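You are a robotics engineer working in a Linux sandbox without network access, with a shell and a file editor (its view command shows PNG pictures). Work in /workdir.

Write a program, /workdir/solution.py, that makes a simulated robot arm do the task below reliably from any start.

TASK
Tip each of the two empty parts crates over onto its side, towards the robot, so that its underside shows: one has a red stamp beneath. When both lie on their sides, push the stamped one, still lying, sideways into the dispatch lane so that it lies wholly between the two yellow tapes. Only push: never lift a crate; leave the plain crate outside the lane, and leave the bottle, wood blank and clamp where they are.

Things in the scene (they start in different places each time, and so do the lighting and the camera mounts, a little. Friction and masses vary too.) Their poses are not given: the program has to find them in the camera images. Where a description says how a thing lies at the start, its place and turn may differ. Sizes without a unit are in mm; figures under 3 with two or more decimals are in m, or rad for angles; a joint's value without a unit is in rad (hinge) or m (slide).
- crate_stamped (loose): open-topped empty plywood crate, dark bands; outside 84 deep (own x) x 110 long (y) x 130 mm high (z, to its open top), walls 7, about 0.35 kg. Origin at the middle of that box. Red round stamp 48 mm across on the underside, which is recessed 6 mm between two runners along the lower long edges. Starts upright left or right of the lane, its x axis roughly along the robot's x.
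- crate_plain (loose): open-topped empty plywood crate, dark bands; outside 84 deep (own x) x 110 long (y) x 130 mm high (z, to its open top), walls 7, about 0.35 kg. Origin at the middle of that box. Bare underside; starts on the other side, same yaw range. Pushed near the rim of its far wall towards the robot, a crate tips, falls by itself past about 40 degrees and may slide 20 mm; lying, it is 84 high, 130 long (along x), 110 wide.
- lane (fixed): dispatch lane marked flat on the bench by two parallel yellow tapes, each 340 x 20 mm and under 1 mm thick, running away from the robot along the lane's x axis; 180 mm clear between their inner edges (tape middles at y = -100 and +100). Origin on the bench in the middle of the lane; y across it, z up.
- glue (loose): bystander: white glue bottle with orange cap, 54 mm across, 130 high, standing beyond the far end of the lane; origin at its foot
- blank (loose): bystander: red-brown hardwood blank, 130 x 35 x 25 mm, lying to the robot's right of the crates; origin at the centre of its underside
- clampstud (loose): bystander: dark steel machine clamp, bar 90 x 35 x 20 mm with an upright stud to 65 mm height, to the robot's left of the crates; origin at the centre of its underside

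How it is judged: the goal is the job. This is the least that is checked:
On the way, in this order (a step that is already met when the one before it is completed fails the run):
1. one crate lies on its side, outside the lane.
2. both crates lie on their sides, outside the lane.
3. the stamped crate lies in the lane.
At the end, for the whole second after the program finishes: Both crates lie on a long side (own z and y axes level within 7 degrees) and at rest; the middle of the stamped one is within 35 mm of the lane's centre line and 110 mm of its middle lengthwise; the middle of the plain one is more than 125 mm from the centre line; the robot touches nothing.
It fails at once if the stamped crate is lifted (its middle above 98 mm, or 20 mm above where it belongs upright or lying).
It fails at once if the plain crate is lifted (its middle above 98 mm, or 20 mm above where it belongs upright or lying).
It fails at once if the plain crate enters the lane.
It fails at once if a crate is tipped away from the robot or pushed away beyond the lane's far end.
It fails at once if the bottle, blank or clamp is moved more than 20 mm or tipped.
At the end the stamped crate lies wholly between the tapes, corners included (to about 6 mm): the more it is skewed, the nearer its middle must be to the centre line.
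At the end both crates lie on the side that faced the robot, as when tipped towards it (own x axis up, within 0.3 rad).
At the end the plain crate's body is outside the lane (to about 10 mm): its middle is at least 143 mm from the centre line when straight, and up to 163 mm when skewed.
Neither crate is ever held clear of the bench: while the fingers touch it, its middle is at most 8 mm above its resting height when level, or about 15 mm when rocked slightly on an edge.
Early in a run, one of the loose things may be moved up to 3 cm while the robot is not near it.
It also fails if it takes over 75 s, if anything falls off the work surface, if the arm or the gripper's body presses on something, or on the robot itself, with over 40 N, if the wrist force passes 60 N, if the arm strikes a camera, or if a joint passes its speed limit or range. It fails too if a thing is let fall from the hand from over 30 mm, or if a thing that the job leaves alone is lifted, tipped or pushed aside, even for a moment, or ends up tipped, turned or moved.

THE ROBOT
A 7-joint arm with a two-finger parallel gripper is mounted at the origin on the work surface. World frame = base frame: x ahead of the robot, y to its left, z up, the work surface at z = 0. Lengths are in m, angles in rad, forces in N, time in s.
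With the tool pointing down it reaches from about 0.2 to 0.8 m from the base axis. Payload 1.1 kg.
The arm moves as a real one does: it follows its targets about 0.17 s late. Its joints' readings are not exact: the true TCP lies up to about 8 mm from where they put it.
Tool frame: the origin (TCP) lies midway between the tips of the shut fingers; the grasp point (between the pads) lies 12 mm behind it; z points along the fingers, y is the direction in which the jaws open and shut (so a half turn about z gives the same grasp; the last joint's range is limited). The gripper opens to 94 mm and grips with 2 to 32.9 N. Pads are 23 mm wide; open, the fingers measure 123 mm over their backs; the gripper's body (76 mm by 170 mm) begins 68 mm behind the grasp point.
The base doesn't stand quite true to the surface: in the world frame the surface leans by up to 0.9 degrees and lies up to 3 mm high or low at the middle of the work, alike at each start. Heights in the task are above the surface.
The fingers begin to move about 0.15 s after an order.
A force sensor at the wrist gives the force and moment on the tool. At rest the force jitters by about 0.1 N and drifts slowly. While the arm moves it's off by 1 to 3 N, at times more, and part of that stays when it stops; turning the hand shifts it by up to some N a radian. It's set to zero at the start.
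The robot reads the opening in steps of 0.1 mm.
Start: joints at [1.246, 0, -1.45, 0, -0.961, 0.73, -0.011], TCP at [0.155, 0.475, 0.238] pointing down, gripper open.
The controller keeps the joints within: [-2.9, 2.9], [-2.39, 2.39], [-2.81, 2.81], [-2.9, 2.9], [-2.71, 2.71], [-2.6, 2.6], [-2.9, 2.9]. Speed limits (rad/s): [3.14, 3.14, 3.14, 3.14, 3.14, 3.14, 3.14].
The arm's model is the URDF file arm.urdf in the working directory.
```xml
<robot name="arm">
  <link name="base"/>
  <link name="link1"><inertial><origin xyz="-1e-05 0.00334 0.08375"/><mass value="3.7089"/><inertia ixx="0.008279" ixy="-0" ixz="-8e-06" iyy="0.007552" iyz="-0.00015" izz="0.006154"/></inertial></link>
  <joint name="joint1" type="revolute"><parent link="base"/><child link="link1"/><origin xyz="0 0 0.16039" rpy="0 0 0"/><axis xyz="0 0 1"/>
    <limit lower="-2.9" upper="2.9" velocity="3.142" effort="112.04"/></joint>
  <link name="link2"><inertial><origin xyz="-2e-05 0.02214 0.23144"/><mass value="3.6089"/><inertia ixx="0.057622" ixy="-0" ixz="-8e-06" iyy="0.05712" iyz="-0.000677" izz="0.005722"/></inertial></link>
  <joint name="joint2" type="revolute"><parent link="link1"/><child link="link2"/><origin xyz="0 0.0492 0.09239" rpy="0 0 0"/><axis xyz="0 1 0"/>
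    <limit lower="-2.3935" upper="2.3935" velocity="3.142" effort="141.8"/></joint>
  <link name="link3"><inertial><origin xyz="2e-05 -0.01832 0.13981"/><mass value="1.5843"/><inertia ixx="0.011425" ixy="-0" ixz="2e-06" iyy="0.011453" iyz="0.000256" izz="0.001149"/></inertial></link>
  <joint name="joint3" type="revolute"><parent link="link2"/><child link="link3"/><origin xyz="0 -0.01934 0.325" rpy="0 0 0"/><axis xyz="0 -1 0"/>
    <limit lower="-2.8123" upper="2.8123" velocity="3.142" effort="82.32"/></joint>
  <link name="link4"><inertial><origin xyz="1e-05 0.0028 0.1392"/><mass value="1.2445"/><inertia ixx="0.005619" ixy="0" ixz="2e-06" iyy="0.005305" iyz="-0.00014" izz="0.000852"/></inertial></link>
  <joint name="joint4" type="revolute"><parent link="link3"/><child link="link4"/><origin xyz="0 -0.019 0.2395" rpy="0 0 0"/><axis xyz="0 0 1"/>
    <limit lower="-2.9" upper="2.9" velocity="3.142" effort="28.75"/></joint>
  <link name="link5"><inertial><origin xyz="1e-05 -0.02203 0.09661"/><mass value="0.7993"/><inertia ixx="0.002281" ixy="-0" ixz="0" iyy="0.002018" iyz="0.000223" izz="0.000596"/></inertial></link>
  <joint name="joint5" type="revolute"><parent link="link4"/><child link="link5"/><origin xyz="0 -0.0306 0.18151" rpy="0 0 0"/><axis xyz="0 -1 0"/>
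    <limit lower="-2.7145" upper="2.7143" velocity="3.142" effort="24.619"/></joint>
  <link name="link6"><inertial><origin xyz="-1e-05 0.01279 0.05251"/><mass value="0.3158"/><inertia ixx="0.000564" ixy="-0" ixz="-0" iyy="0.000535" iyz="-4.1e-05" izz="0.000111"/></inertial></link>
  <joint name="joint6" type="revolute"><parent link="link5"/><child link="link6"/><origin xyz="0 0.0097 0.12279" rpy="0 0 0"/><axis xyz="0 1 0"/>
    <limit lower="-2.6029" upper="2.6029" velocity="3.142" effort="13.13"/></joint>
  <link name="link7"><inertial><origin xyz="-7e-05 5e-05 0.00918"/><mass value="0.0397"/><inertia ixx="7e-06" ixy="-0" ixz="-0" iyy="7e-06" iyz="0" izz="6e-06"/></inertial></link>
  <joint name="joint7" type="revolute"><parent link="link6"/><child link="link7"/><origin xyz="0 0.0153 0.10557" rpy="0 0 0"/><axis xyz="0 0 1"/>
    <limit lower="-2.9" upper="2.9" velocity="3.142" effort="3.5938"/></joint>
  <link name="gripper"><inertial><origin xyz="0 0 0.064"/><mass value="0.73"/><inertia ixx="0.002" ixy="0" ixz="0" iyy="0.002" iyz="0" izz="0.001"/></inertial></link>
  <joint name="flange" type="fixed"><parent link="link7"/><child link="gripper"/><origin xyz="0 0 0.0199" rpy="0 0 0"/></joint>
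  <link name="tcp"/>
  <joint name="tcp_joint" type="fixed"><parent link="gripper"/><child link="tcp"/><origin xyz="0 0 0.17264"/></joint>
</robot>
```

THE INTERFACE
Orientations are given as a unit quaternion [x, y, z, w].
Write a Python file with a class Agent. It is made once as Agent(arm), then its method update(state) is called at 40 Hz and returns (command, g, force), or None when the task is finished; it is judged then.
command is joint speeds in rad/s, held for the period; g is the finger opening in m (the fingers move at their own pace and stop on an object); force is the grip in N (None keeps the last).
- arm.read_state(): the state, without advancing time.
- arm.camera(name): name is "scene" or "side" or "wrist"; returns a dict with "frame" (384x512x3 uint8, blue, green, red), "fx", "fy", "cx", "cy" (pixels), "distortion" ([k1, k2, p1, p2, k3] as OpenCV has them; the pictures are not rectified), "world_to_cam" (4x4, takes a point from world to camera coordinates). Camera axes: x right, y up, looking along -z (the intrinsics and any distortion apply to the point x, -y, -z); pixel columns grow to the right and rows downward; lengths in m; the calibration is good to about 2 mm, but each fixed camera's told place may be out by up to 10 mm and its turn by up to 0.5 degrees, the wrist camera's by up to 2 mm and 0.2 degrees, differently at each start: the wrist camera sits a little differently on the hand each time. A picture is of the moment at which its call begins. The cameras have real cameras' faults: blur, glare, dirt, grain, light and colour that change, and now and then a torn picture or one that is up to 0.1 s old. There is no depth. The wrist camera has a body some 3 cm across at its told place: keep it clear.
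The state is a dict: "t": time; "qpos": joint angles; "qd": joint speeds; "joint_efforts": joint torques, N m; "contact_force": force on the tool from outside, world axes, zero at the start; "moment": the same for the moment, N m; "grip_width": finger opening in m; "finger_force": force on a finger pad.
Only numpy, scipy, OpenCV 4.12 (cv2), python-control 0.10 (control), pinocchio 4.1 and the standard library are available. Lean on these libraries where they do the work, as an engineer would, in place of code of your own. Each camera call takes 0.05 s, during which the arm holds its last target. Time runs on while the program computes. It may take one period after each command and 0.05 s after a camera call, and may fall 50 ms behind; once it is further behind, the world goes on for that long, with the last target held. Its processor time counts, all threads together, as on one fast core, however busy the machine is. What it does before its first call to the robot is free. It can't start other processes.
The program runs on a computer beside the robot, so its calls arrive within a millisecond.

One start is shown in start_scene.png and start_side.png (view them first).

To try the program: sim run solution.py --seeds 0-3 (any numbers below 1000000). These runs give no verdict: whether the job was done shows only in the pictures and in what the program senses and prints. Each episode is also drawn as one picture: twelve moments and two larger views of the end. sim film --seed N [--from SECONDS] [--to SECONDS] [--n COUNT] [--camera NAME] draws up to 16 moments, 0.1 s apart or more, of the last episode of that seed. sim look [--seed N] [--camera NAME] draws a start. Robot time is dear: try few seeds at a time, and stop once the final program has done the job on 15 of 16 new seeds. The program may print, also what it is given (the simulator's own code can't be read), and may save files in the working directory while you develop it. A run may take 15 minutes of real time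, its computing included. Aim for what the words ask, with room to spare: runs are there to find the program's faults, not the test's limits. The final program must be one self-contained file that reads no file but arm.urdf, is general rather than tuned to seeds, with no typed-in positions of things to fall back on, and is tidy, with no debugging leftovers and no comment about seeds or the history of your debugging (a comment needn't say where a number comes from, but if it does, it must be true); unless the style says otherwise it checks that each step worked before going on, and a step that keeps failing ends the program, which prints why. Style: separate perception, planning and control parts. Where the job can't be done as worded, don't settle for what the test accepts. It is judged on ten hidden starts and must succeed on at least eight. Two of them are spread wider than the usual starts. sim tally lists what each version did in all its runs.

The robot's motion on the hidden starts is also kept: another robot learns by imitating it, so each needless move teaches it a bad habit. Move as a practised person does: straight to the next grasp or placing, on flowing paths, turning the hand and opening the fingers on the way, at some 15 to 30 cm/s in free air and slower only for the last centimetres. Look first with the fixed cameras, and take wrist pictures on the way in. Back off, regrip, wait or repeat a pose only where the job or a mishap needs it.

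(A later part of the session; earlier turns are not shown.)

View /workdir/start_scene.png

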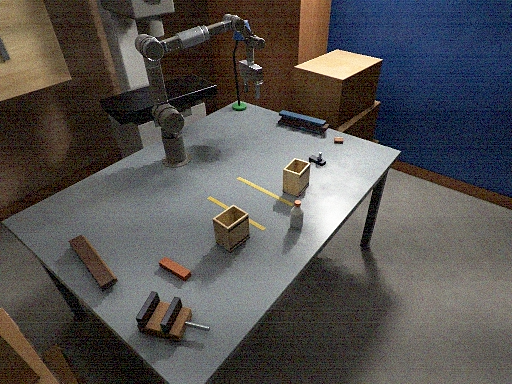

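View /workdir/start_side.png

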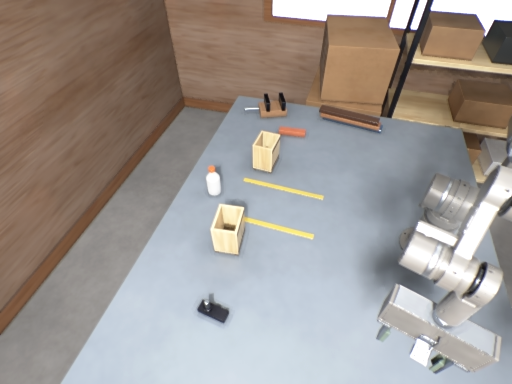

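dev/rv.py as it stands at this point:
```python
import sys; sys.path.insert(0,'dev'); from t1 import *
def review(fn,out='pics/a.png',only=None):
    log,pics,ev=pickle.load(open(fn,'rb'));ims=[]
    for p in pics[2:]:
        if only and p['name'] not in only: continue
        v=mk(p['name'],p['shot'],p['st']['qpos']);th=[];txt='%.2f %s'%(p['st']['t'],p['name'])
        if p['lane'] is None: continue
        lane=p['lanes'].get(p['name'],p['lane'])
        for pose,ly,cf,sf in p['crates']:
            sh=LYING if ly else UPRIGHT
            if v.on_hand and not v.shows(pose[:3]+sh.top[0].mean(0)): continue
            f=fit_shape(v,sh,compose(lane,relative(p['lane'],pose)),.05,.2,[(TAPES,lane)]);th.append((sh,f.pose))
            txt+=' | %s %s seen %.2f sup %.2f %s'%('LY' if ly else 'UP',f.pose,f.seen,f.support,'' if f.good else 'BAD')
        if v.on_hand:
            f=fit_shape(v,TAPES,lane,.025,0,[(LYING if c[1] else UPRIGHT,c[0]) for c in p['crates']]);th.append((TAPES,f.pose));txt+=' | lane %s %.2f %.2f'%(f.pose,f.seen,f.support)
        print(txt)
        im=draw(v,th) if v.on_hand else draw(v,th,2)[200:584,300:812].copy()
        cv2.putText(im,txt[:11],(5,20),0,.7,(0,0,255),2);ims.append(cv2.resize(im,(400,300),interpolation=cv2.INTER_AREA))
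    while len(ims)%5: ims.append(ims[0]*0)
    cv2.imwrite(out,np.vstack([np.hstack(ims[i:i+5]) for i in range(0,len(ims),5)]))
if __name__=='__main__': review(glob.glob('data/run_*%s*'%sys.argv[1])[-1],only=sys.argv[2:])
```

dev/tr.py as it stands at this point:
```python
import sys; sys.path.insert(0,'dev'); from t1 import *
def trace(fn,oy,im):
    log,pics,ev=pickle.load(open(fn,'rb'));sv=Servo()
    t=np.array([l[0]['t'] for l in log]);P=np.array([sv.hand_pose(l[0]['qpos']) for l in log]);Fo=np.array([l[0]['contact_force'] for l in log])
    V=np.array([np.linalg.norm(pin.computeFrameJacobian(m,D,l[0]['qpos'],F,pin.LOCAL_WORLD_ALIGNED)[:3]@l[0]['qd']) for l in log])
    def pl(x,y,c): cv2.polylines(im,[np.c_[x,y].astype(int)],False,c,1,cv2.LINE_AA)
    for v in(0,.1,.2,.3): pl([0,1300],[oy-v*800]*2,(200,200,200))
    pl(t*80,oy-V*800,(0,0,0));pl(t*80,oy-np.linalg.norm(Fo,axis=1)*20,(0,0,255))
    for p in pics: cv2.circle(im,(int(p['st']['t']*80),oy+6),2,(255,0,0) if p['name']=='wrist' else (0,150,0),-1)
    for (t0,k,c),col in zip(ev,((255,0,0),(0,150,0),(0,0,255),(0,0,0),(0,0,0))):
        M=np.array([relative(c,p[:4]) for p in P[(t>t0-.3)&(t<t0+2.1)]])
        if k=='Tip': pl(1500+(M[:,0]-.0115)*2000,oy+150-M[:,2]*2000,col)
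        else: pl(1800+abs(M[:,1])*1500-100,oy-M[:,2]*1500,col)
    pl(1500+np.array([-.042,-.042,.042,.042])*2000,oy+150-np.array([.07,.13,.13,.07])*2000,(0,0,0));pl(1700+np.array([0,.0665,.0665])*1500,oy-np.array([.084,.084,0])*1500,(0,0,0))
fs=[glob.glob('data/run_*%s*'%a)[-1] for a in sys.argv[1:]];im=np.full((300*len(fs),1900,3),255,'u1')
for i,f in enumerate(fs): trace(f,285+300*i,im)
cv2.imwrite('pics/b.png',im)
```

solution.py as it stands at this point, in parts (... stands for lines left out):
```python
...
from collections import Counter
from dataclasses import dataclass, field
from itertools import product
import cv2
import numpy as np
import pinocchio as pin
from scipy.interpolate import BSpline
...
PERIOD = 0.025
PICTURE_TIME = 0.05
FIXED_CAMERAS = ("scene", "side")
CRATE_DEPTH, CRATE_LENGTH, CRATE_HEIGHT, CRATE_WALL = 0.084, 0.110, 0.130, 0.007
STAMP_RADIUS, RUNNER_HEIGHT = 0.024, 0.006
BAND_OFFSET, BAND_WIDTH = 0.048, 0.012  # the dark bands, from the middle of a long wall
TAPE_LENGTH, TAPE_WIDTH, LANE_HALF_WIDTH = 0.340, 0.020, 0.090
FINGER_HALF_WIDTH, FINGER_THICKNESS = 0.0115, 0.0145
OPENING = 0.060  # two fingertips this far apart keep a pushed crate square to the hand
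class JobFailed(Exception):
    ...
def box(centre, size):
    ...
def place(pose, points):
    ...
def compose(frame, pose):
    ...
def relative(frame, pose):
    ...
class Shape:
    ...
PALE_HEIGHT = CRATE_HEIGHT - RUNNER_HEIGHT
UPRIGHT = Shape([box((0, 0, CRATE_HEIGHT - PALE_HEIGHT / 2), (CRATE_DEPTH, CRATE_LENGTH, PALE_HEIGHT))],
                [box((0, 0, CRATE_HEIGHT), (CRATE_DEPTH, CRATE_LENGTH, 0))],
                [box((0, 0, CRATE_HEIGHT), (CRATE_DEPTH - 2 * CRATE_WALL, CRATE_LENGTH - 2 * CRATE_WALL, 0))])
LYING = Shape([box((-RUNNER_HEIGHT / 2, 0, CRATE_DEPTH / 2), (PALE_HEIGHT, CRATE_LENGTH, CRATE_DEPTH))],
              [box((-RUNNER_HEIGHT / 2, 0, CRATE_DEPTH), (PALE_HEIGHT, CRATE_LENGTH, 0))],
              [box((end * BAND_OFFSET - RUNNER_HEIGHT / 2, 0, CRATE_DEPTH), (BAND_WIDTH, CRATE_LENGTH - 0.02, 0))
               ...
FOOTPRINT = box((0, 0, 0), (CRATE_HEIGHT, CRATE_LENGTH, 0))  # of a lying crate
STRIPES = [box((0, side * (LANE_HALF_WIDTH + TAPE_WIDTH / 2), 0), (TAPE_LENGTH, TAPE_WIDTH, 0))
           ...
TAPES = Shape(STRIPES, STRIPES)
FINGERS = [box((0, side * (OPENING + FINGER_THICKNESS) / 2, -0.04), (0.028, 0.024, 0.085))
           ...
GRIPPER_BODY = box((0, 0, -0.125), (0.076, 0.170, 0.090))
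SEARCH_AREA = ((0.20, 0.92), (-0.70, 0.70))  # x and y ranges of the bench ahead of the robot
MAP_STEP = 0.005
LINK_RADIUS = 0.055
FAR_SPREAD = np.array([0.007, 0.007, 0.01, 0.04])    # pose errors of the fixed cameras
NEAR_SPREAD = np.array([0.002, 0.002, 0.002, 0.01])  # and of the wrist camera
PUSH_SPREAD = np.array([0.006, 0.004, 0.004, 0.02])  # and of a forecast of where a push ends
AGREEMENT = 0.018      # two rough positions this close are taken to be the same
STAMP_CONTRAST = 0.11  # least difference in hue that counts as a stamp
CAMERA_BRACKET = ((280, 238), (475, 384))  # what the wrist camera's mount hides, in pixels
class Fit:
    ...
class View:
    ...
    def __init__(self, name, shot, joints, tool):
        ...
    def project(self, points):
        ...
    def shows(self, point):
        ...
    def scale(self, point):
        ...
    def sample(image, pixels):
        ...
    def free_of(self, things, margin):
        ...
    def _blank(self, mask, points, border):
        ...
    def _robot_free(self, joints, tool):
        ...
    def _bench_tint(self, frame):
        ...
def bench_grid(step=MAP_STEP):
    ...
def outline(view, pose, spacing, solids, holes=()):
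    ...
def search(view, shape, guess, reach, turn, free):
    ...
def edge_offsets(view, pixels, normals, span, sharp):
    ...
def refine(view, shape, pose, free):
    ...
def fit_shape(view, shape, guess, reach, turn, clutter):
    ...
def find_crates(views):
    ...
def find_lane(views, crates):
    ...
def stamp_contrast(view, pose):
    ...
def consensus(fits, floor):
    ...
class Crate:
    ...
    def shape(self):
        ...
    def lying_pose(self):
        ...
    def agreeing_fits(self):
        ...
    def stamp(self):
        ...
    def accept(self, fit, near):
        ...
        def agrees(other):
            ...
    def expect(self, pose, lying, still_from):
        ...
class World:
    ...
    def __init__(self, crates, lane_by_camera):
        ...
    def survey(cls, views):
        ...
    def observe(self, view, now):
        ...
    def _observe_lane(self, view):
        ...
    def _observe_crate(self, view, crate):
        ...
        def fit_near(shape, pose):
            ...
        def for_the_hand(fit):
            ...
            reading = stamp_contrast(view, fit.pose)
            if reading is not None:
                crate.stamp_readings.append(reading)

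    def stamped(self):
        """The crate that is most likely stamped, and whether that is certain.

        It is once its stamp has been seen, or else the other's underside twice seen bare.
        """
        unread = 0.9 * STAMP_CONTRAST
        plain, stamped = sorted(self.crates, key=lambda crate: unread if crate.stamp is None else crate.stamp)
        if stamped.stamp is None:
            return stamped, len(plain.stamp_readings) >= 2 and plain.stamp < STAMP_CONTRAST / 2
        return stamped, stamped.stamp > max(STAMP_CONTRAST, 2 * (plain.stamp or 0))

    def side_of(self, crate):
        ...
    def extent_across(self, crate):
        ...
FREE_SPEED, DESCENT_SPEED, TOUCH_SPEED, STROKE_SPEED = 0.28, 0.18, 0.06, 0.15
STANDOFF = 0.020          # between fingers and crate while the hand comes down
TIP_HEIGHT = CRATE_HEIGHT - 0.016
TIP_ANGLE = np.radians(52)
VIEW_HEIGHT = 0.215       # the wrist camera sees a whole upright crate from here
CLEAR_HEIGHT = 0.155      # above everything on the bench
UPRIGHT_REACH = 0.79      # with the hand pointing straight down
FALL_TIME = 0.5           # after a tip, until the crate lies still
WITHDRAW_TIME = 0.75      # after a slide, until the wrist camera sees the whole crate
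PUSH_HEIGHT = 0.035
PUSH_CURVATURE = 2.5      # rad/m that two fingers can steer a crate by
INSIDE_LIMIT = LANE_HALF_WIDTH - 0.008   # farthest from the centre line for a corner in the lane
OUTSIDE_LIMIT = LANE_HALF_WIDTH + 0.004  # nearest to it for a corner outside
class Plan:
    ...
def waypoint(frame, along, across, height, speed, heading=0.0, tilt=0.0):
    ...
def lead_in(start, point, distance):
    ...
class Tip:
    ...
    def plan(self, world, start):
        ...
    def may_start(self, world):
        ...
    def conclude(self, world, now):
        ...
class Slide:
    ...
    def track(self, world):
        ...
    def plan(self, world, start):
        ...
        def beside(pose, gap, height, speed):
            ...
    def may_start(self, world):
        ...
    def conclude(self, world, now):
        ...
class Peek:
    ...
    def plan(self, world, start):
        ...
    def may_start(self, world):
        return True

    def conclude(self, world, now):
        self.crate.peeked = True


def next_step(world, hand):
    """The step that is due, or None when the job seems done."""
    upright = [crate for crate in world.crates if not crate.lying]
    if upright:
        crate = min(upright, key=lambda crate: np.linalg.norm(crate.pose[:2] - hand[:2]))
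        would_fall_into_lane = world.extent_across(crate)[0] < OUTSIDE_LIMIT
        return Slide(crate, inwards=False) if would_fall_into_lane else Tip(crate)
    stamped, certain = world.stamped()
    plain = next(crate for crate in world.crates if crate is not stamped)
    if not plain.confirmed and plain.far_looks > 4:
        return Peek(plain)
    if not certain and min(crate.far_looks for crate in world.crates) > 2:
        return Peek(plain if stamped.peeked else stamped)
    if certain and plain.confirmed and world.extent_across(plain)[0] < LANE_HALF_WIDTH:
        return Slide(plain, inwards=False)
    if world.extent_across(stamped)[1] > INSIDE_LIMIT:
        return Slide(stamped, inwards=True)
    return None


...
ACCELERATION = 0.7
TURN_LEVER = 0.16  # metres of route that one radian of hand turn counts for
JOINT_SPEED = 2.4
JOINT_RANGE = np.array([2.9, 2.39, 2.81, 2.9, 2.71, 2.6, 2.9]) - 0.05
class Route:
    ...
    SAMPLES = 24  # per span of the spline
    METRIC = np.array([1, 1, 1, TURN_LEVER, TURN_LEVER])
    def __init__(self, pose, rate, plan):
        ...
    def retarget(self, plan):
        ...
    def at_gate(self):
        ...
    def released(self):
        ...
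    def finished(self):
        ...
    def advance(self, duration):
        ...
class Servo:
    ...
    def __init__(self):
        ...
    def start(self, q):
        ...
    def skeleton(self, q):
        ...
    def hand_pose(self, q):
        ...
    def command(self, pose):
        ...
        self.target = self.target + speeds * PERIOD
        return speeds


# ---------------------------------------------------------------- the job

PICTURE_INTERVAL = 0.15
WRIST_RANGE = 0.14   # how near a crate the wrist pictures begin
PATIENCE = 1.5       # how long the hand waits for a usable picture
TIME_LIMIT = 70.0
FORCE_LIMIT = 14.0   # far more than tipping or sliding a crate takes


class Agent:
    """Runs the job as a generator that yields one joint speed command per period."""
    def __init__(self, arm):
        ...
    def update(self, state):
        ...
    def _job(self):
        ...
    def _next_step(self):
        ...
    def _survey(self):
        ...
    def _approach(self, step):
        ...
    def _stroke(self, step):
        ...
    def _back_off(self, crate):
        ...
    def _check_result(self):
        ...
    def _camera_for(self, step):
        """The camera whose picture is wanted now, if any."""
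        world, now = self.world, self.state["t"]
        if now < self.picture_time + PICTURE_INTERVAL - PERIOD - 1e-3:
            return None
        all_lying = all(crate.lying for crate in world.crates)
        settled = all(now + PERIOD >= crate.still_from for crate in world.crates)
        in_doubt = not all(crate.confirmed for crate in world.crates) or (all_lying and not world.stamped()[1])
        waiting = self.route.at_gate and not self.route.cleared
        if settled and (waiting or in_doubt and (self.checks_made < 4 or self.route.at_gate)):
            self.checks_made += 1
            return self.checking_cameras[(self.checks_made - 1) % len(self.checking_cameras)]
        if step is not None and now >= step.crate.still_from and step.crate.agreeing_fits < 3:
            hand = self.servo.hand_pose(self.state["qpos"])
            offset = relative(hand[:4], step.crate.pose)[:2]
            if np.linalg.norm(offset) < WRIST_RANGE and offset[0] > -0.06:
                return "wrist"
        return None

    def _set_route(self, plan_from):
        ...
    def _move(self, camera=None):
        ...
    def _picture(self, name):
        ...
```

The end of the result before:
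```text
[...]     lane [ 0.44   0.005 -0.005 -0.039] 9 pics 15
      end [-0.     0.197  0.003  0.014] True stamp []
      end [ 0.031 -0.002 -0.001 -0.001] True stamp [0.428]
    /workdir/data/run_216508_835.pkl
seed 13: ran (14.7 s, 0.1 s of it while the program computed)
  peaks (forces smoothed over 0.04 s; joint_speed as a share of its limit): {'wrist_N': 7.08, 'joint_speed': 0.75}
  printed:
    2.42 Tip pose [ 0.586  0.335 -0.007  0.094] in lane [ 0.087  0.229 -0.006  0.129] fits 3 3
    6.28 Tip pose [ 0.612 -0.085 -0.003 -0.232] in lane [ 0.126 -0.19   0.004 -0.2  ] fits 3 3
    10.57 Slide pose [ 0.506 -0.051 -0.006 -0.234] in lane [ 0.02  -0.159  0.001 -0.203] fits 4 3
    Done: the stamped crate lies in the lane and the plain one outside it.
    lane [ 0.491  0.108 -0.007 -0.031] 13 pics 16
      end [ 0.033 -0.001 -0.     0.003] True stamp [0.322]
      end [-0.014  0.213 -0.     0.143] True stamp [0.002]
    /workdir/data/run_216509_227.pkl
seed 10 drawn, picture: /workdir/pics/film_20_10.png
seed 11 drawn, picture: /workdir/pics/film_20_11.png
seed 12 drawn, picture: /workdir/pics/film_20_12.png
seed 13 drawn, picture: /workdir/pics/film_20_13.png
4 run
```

```bash
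cd /workdir; python3 dev/rv.py 216509_227 | cut -c1-150; python3 dev/tr.py 216509_227 216508_220 216509_919
```

View /workdir/pics/a.png

View /workdir/pics/b.png

```text
1.82 wrist | UP [ 0.5845  0.3332 -0.0067  0.0984] seen 0.46 sup 0.48 BAD | lane [ 0.4693  0.1101 -0.0013 -0.0353] 0.17 1.00
1.98 wrist | UP [ 0.5857  0.3349 -0.0039  0.0939] seen 0.90 sup 0.76  | lane [ 0.4903  0.1093 -0.0016 -0.0351] 0.15 1.00
2.12 wrist | UP [ 0.585   0.3345 -0.0073  0.1095] seen 1.00 sup 0.69  | lane [ 0.4905  0.1094 -0.0018 -0.0341] 0.25 1.00
2.27 wrist | UP [ 0.5864  0.335  -0.0077  0.0946] seen 0.71 sup 0.68  | lane [ 0.491   0.109  -0.0034 -0.0329] 0.21 1.00
4.72 scene | UP [ 0.6194 -0.0871  0.0017 -0.2417] seen 0.90 sup 0.93  | LY [ 0.4837  0.3197 -0.0055  0.1198] seen 0.84 sup 0.93 
5.70 wrist | UP [ 0.6112 -0.085  -0.0027 -0.2282] seen 0.63 sup 0.58  | lane [ 0.4917  0.1082 -0.007  -0.0314] 0.62 1.00
5.85 wrist | UP [ 0.6116 -0.0847 -0.0029 -0.2346] seen 1.00 sup 0.69  | lane [ 0.4917  0.1087 -0.0077 -0.031 ] 0.64 1.00
6.00 wrist | UP [ 0.6116 -0.0846 -0.0039 -0.2312] seen 0.87 sup 0.72  | lane [ 0.4918  0.1092 -0.0081 -0.0306] 0.83 0.96
8.57 scene | LY [ 0.518  -0.0675  0.0045 -0.2462] seen 0.77 sup 0.95  | LY [0.4891 0.3099 0.0011 0.1398] seen 0.86 sup 0.87 
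8.72 wrist | LY [ 0.5036 -0.0614 -0.0055 -0.2323] seen 0.66 sup 0.81  | lane [ 0.4916  0.1083 -0.0081 -0.0296] 0.57 1.00
8.88 wrist | LY [ 0.5062 -0.0494 -0.0065 -0.2374] seen 0.61 sup 0.82  | lane [ 0.4908  0.1079 -0.0074 -0.0298] 0.54 1.00
9.03 wrist | LY [ 0.5073 -0.0458 -0.0063 -0.2359] seen 0.45 sup 0.90  | lane [ 0.4908  0.1076 -0.0069 -0.0291] 0.54 1.00
9.18 wrist | LY [ 0.5062 -0.0521 -0.0057 -0.2328] seen 0.41 sup 0.84  | lane [ 0.4911  0.1075 -0.0064 -0.028 ] 0.53 0.87
13.28 wrist | LY [ 0.5247  0.1057 -0.0076 -0.0279] seen 0.73 sup 0.92  | lane [ 0.4917  0.1106 -0.0051 -0.0314] 0.36 1.00
```

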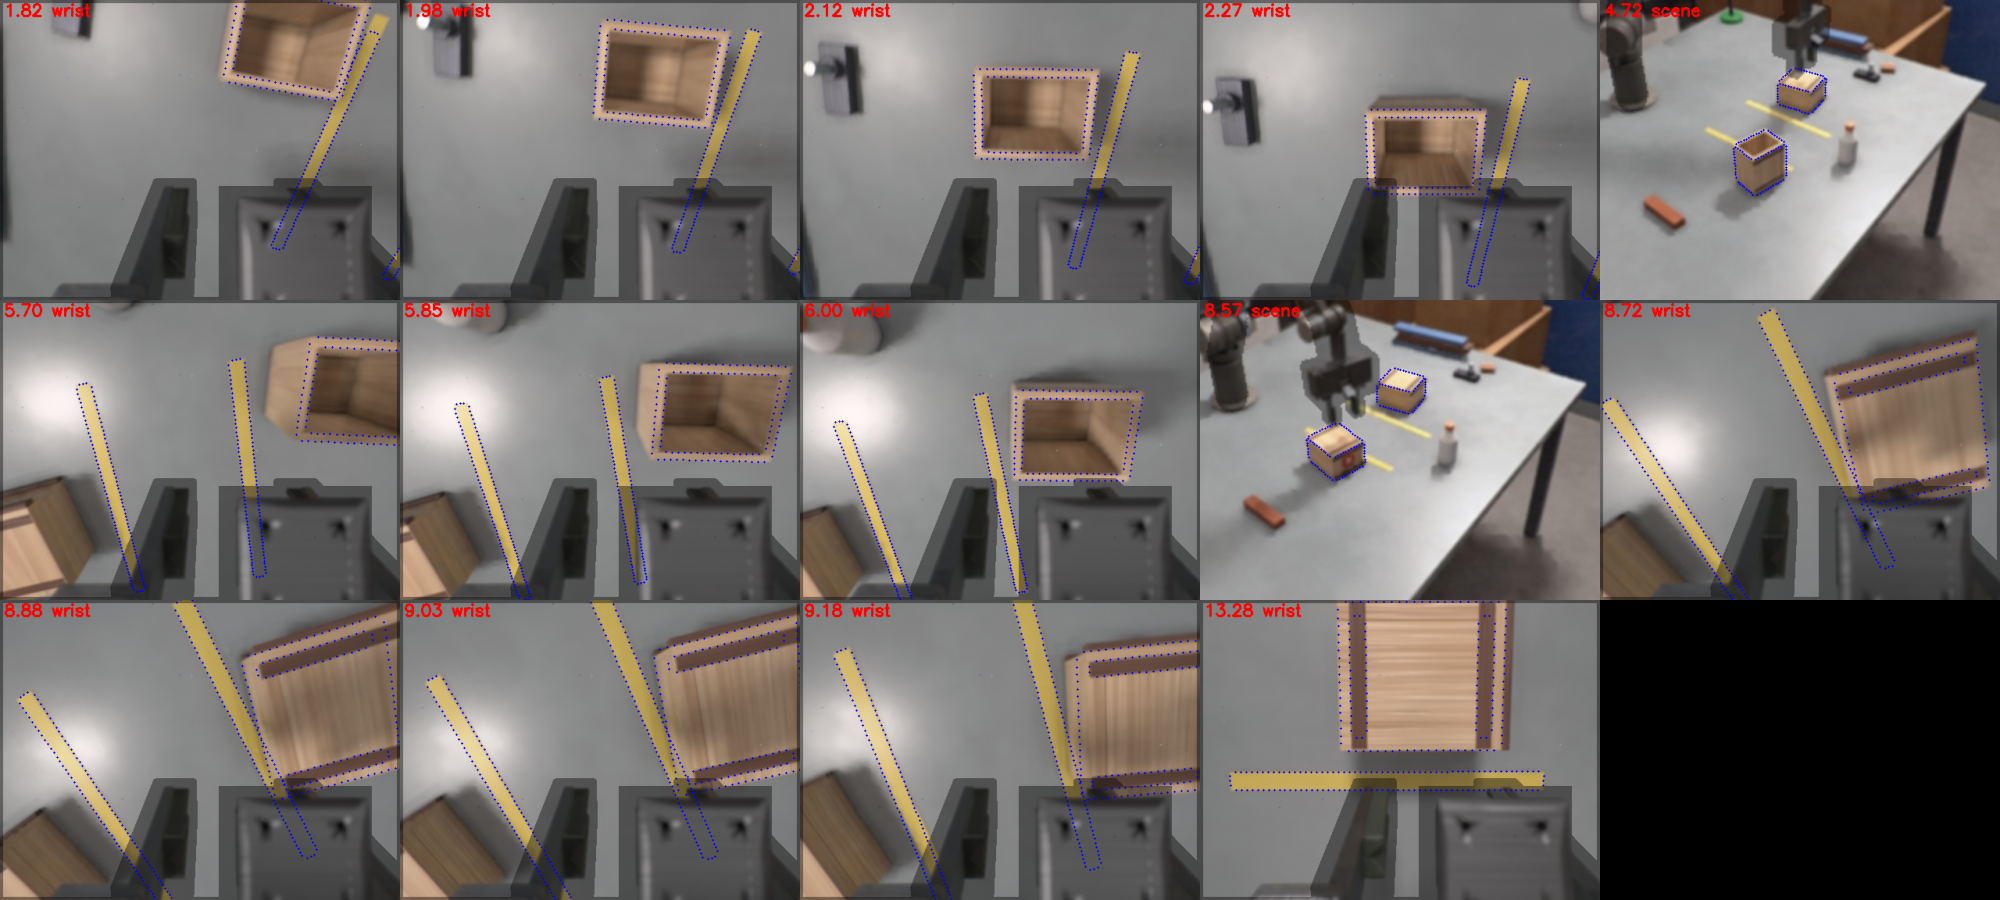

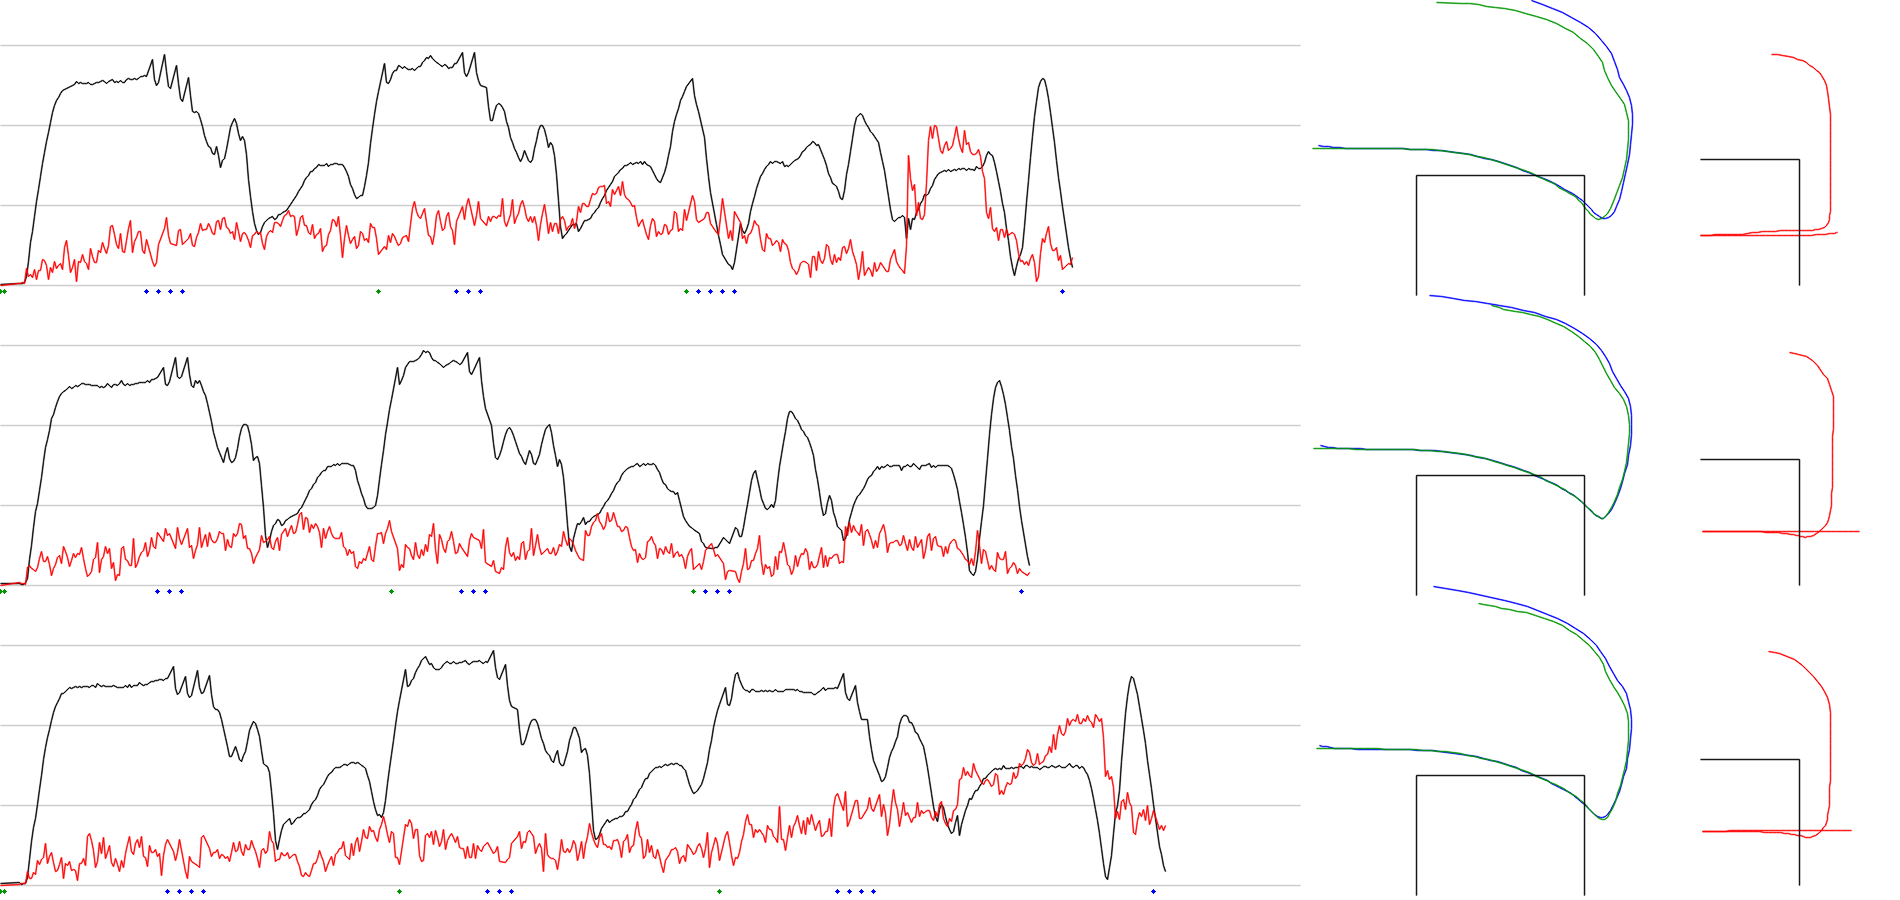

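```bash
cd /workdir; python3 - <<'E'
s=open('solution.py').read()
def rep(a,b):
    global s
    assert s.count(a)==1,a
    s=s.replace(a,b)
rep('''        It is once its stamp has been seen, or else the other's underside twice seen bare.
''','''        It is once its stamp has been seen, or else the other's underside twice seen bare.
        With nothing to go by, the crate tipped last is named, since the hand is already there.
''')
rep('''        plain, stamped = sorted(self.crates, key=lambda crate: unread if crate.stamp is None else crate.stamp)
''','''        plain, stamped = sorted(self.crates, key=lambda crate: (unread if crate.stamp is None else crate.stamp,
                                                                crate.still_from))
''')
rep('''            hand = self.servo.hand_pose(self.state["qpos"])
            offset = relative(hand[:4], step.crate.pose)[:2]
            if np.linalg.norm(offset) < WRIST_RANGE and offset[0] > -0.06:
                return "wrist"
''','''            if well_framed(step.crate, self.servo.hand_pose(self.state["qpos"])):
                return "wrist"
''')
rep("WRIST_RANGE = 0.14   # how near a crate the wrist pictures begin\n","")
rep('''def next_step(world, hand):''','''def well_framed(crate, hand):
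    """Whether the hand is where the wrist camera gets a useful picture of the crate."""
    ahead, aside = relative(hand[:4], crate.pose)[:2]
    if crate.lying:
        return -0.03 < ahead < 0.13 and abs(aside) < 0.06
    return ahead > -0.06 and np.hypot(ahead, aside) < 0.14


def next_step(world, hand):''')
open('solution.py','w').write(s)
E
sim run dev/logrun.py --seeds 13-14; python3 dev/tr.py $(ls -t data | head -2 | cut -c5-14)
```

View /workdir/pics/b.png

```text
seed 13: ran (13.82 s, 0.1 s of it while the program computed)
  peaks (forces smoothed over 0.04 s; joint_speed as a share of its limit): {'wrist_N': 7.1, 'joint_speed': 0.69}
  printed:
    2.42 Tip pose [ 0.586  0.335 -0.007  0.094] in lane [ 0.087  0.229 -0.006  0.129] fits 3 3
    6.28 Tip pose [ 0.612 -0.085 -0.003 -0.232] in lane [ 0.126 -0.19   0.004 -0.2  ] fits 3 3
    9.62 Slide pose [ 0.505 -0.06  -0.007 -0.237] in lane [ 0.019 -0.169  0.001 -0.206] fits 3 3
    Done: the stamped crate lies in the lane and the plain one outside it.
    lane [ 0.492  0.109 -0.007 -0.031] 12 pics 15
      end [ 0.032 -0.001 -0.     0.002] True stamp [0.327]
      end [-0.014  0.212 -0.     0.143] True stamp []
    /workdir/data/run_216575_227.pkl
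seed 14: ran (14.95 s, 0.12 s of it while the program computed)
  peaks (forces smoothed over 0.04 s; joint_speed as a share of its limit): {'wrist_N': 4.43, 'joint_speed': 0.51}
  printed:
    2.58 Tip pose [ 0.501  0.082 -0.004  0.117] in lane [ 0.11   0.21  -0.005  0.087] fits 3 3
    6.40 Tip pose [ 0.508 -0.336 -0.003 -0.143] in lane [ 0.105 -0.205  0.002 -0.174] fits 3 3
    10.55 Slide pose [ 0.393  0.066 -0.008  0.116] in lane [ 0.004  0.202 -0.004  0.086] fits 3 3
    Done: the stamped crate lies in the lane and the plain one outside it.
    lane [ 0.395 -0.136 -0.005  0.03 ] 9 pics 14
      end [-0.004 -0.185  0.002 -0.174] True stamp [0.029]
      end [ 0.011  0.003 -0.002 -0.004] True stamp [0.326 0.346]
    /workdir/data/run_216578_820.pkl
seed 13 drawn, picture: /workdir/pics/film_22_13.png
seed 14 drawn, picture: /workdir/pics/film_22_14.png
2 run
```

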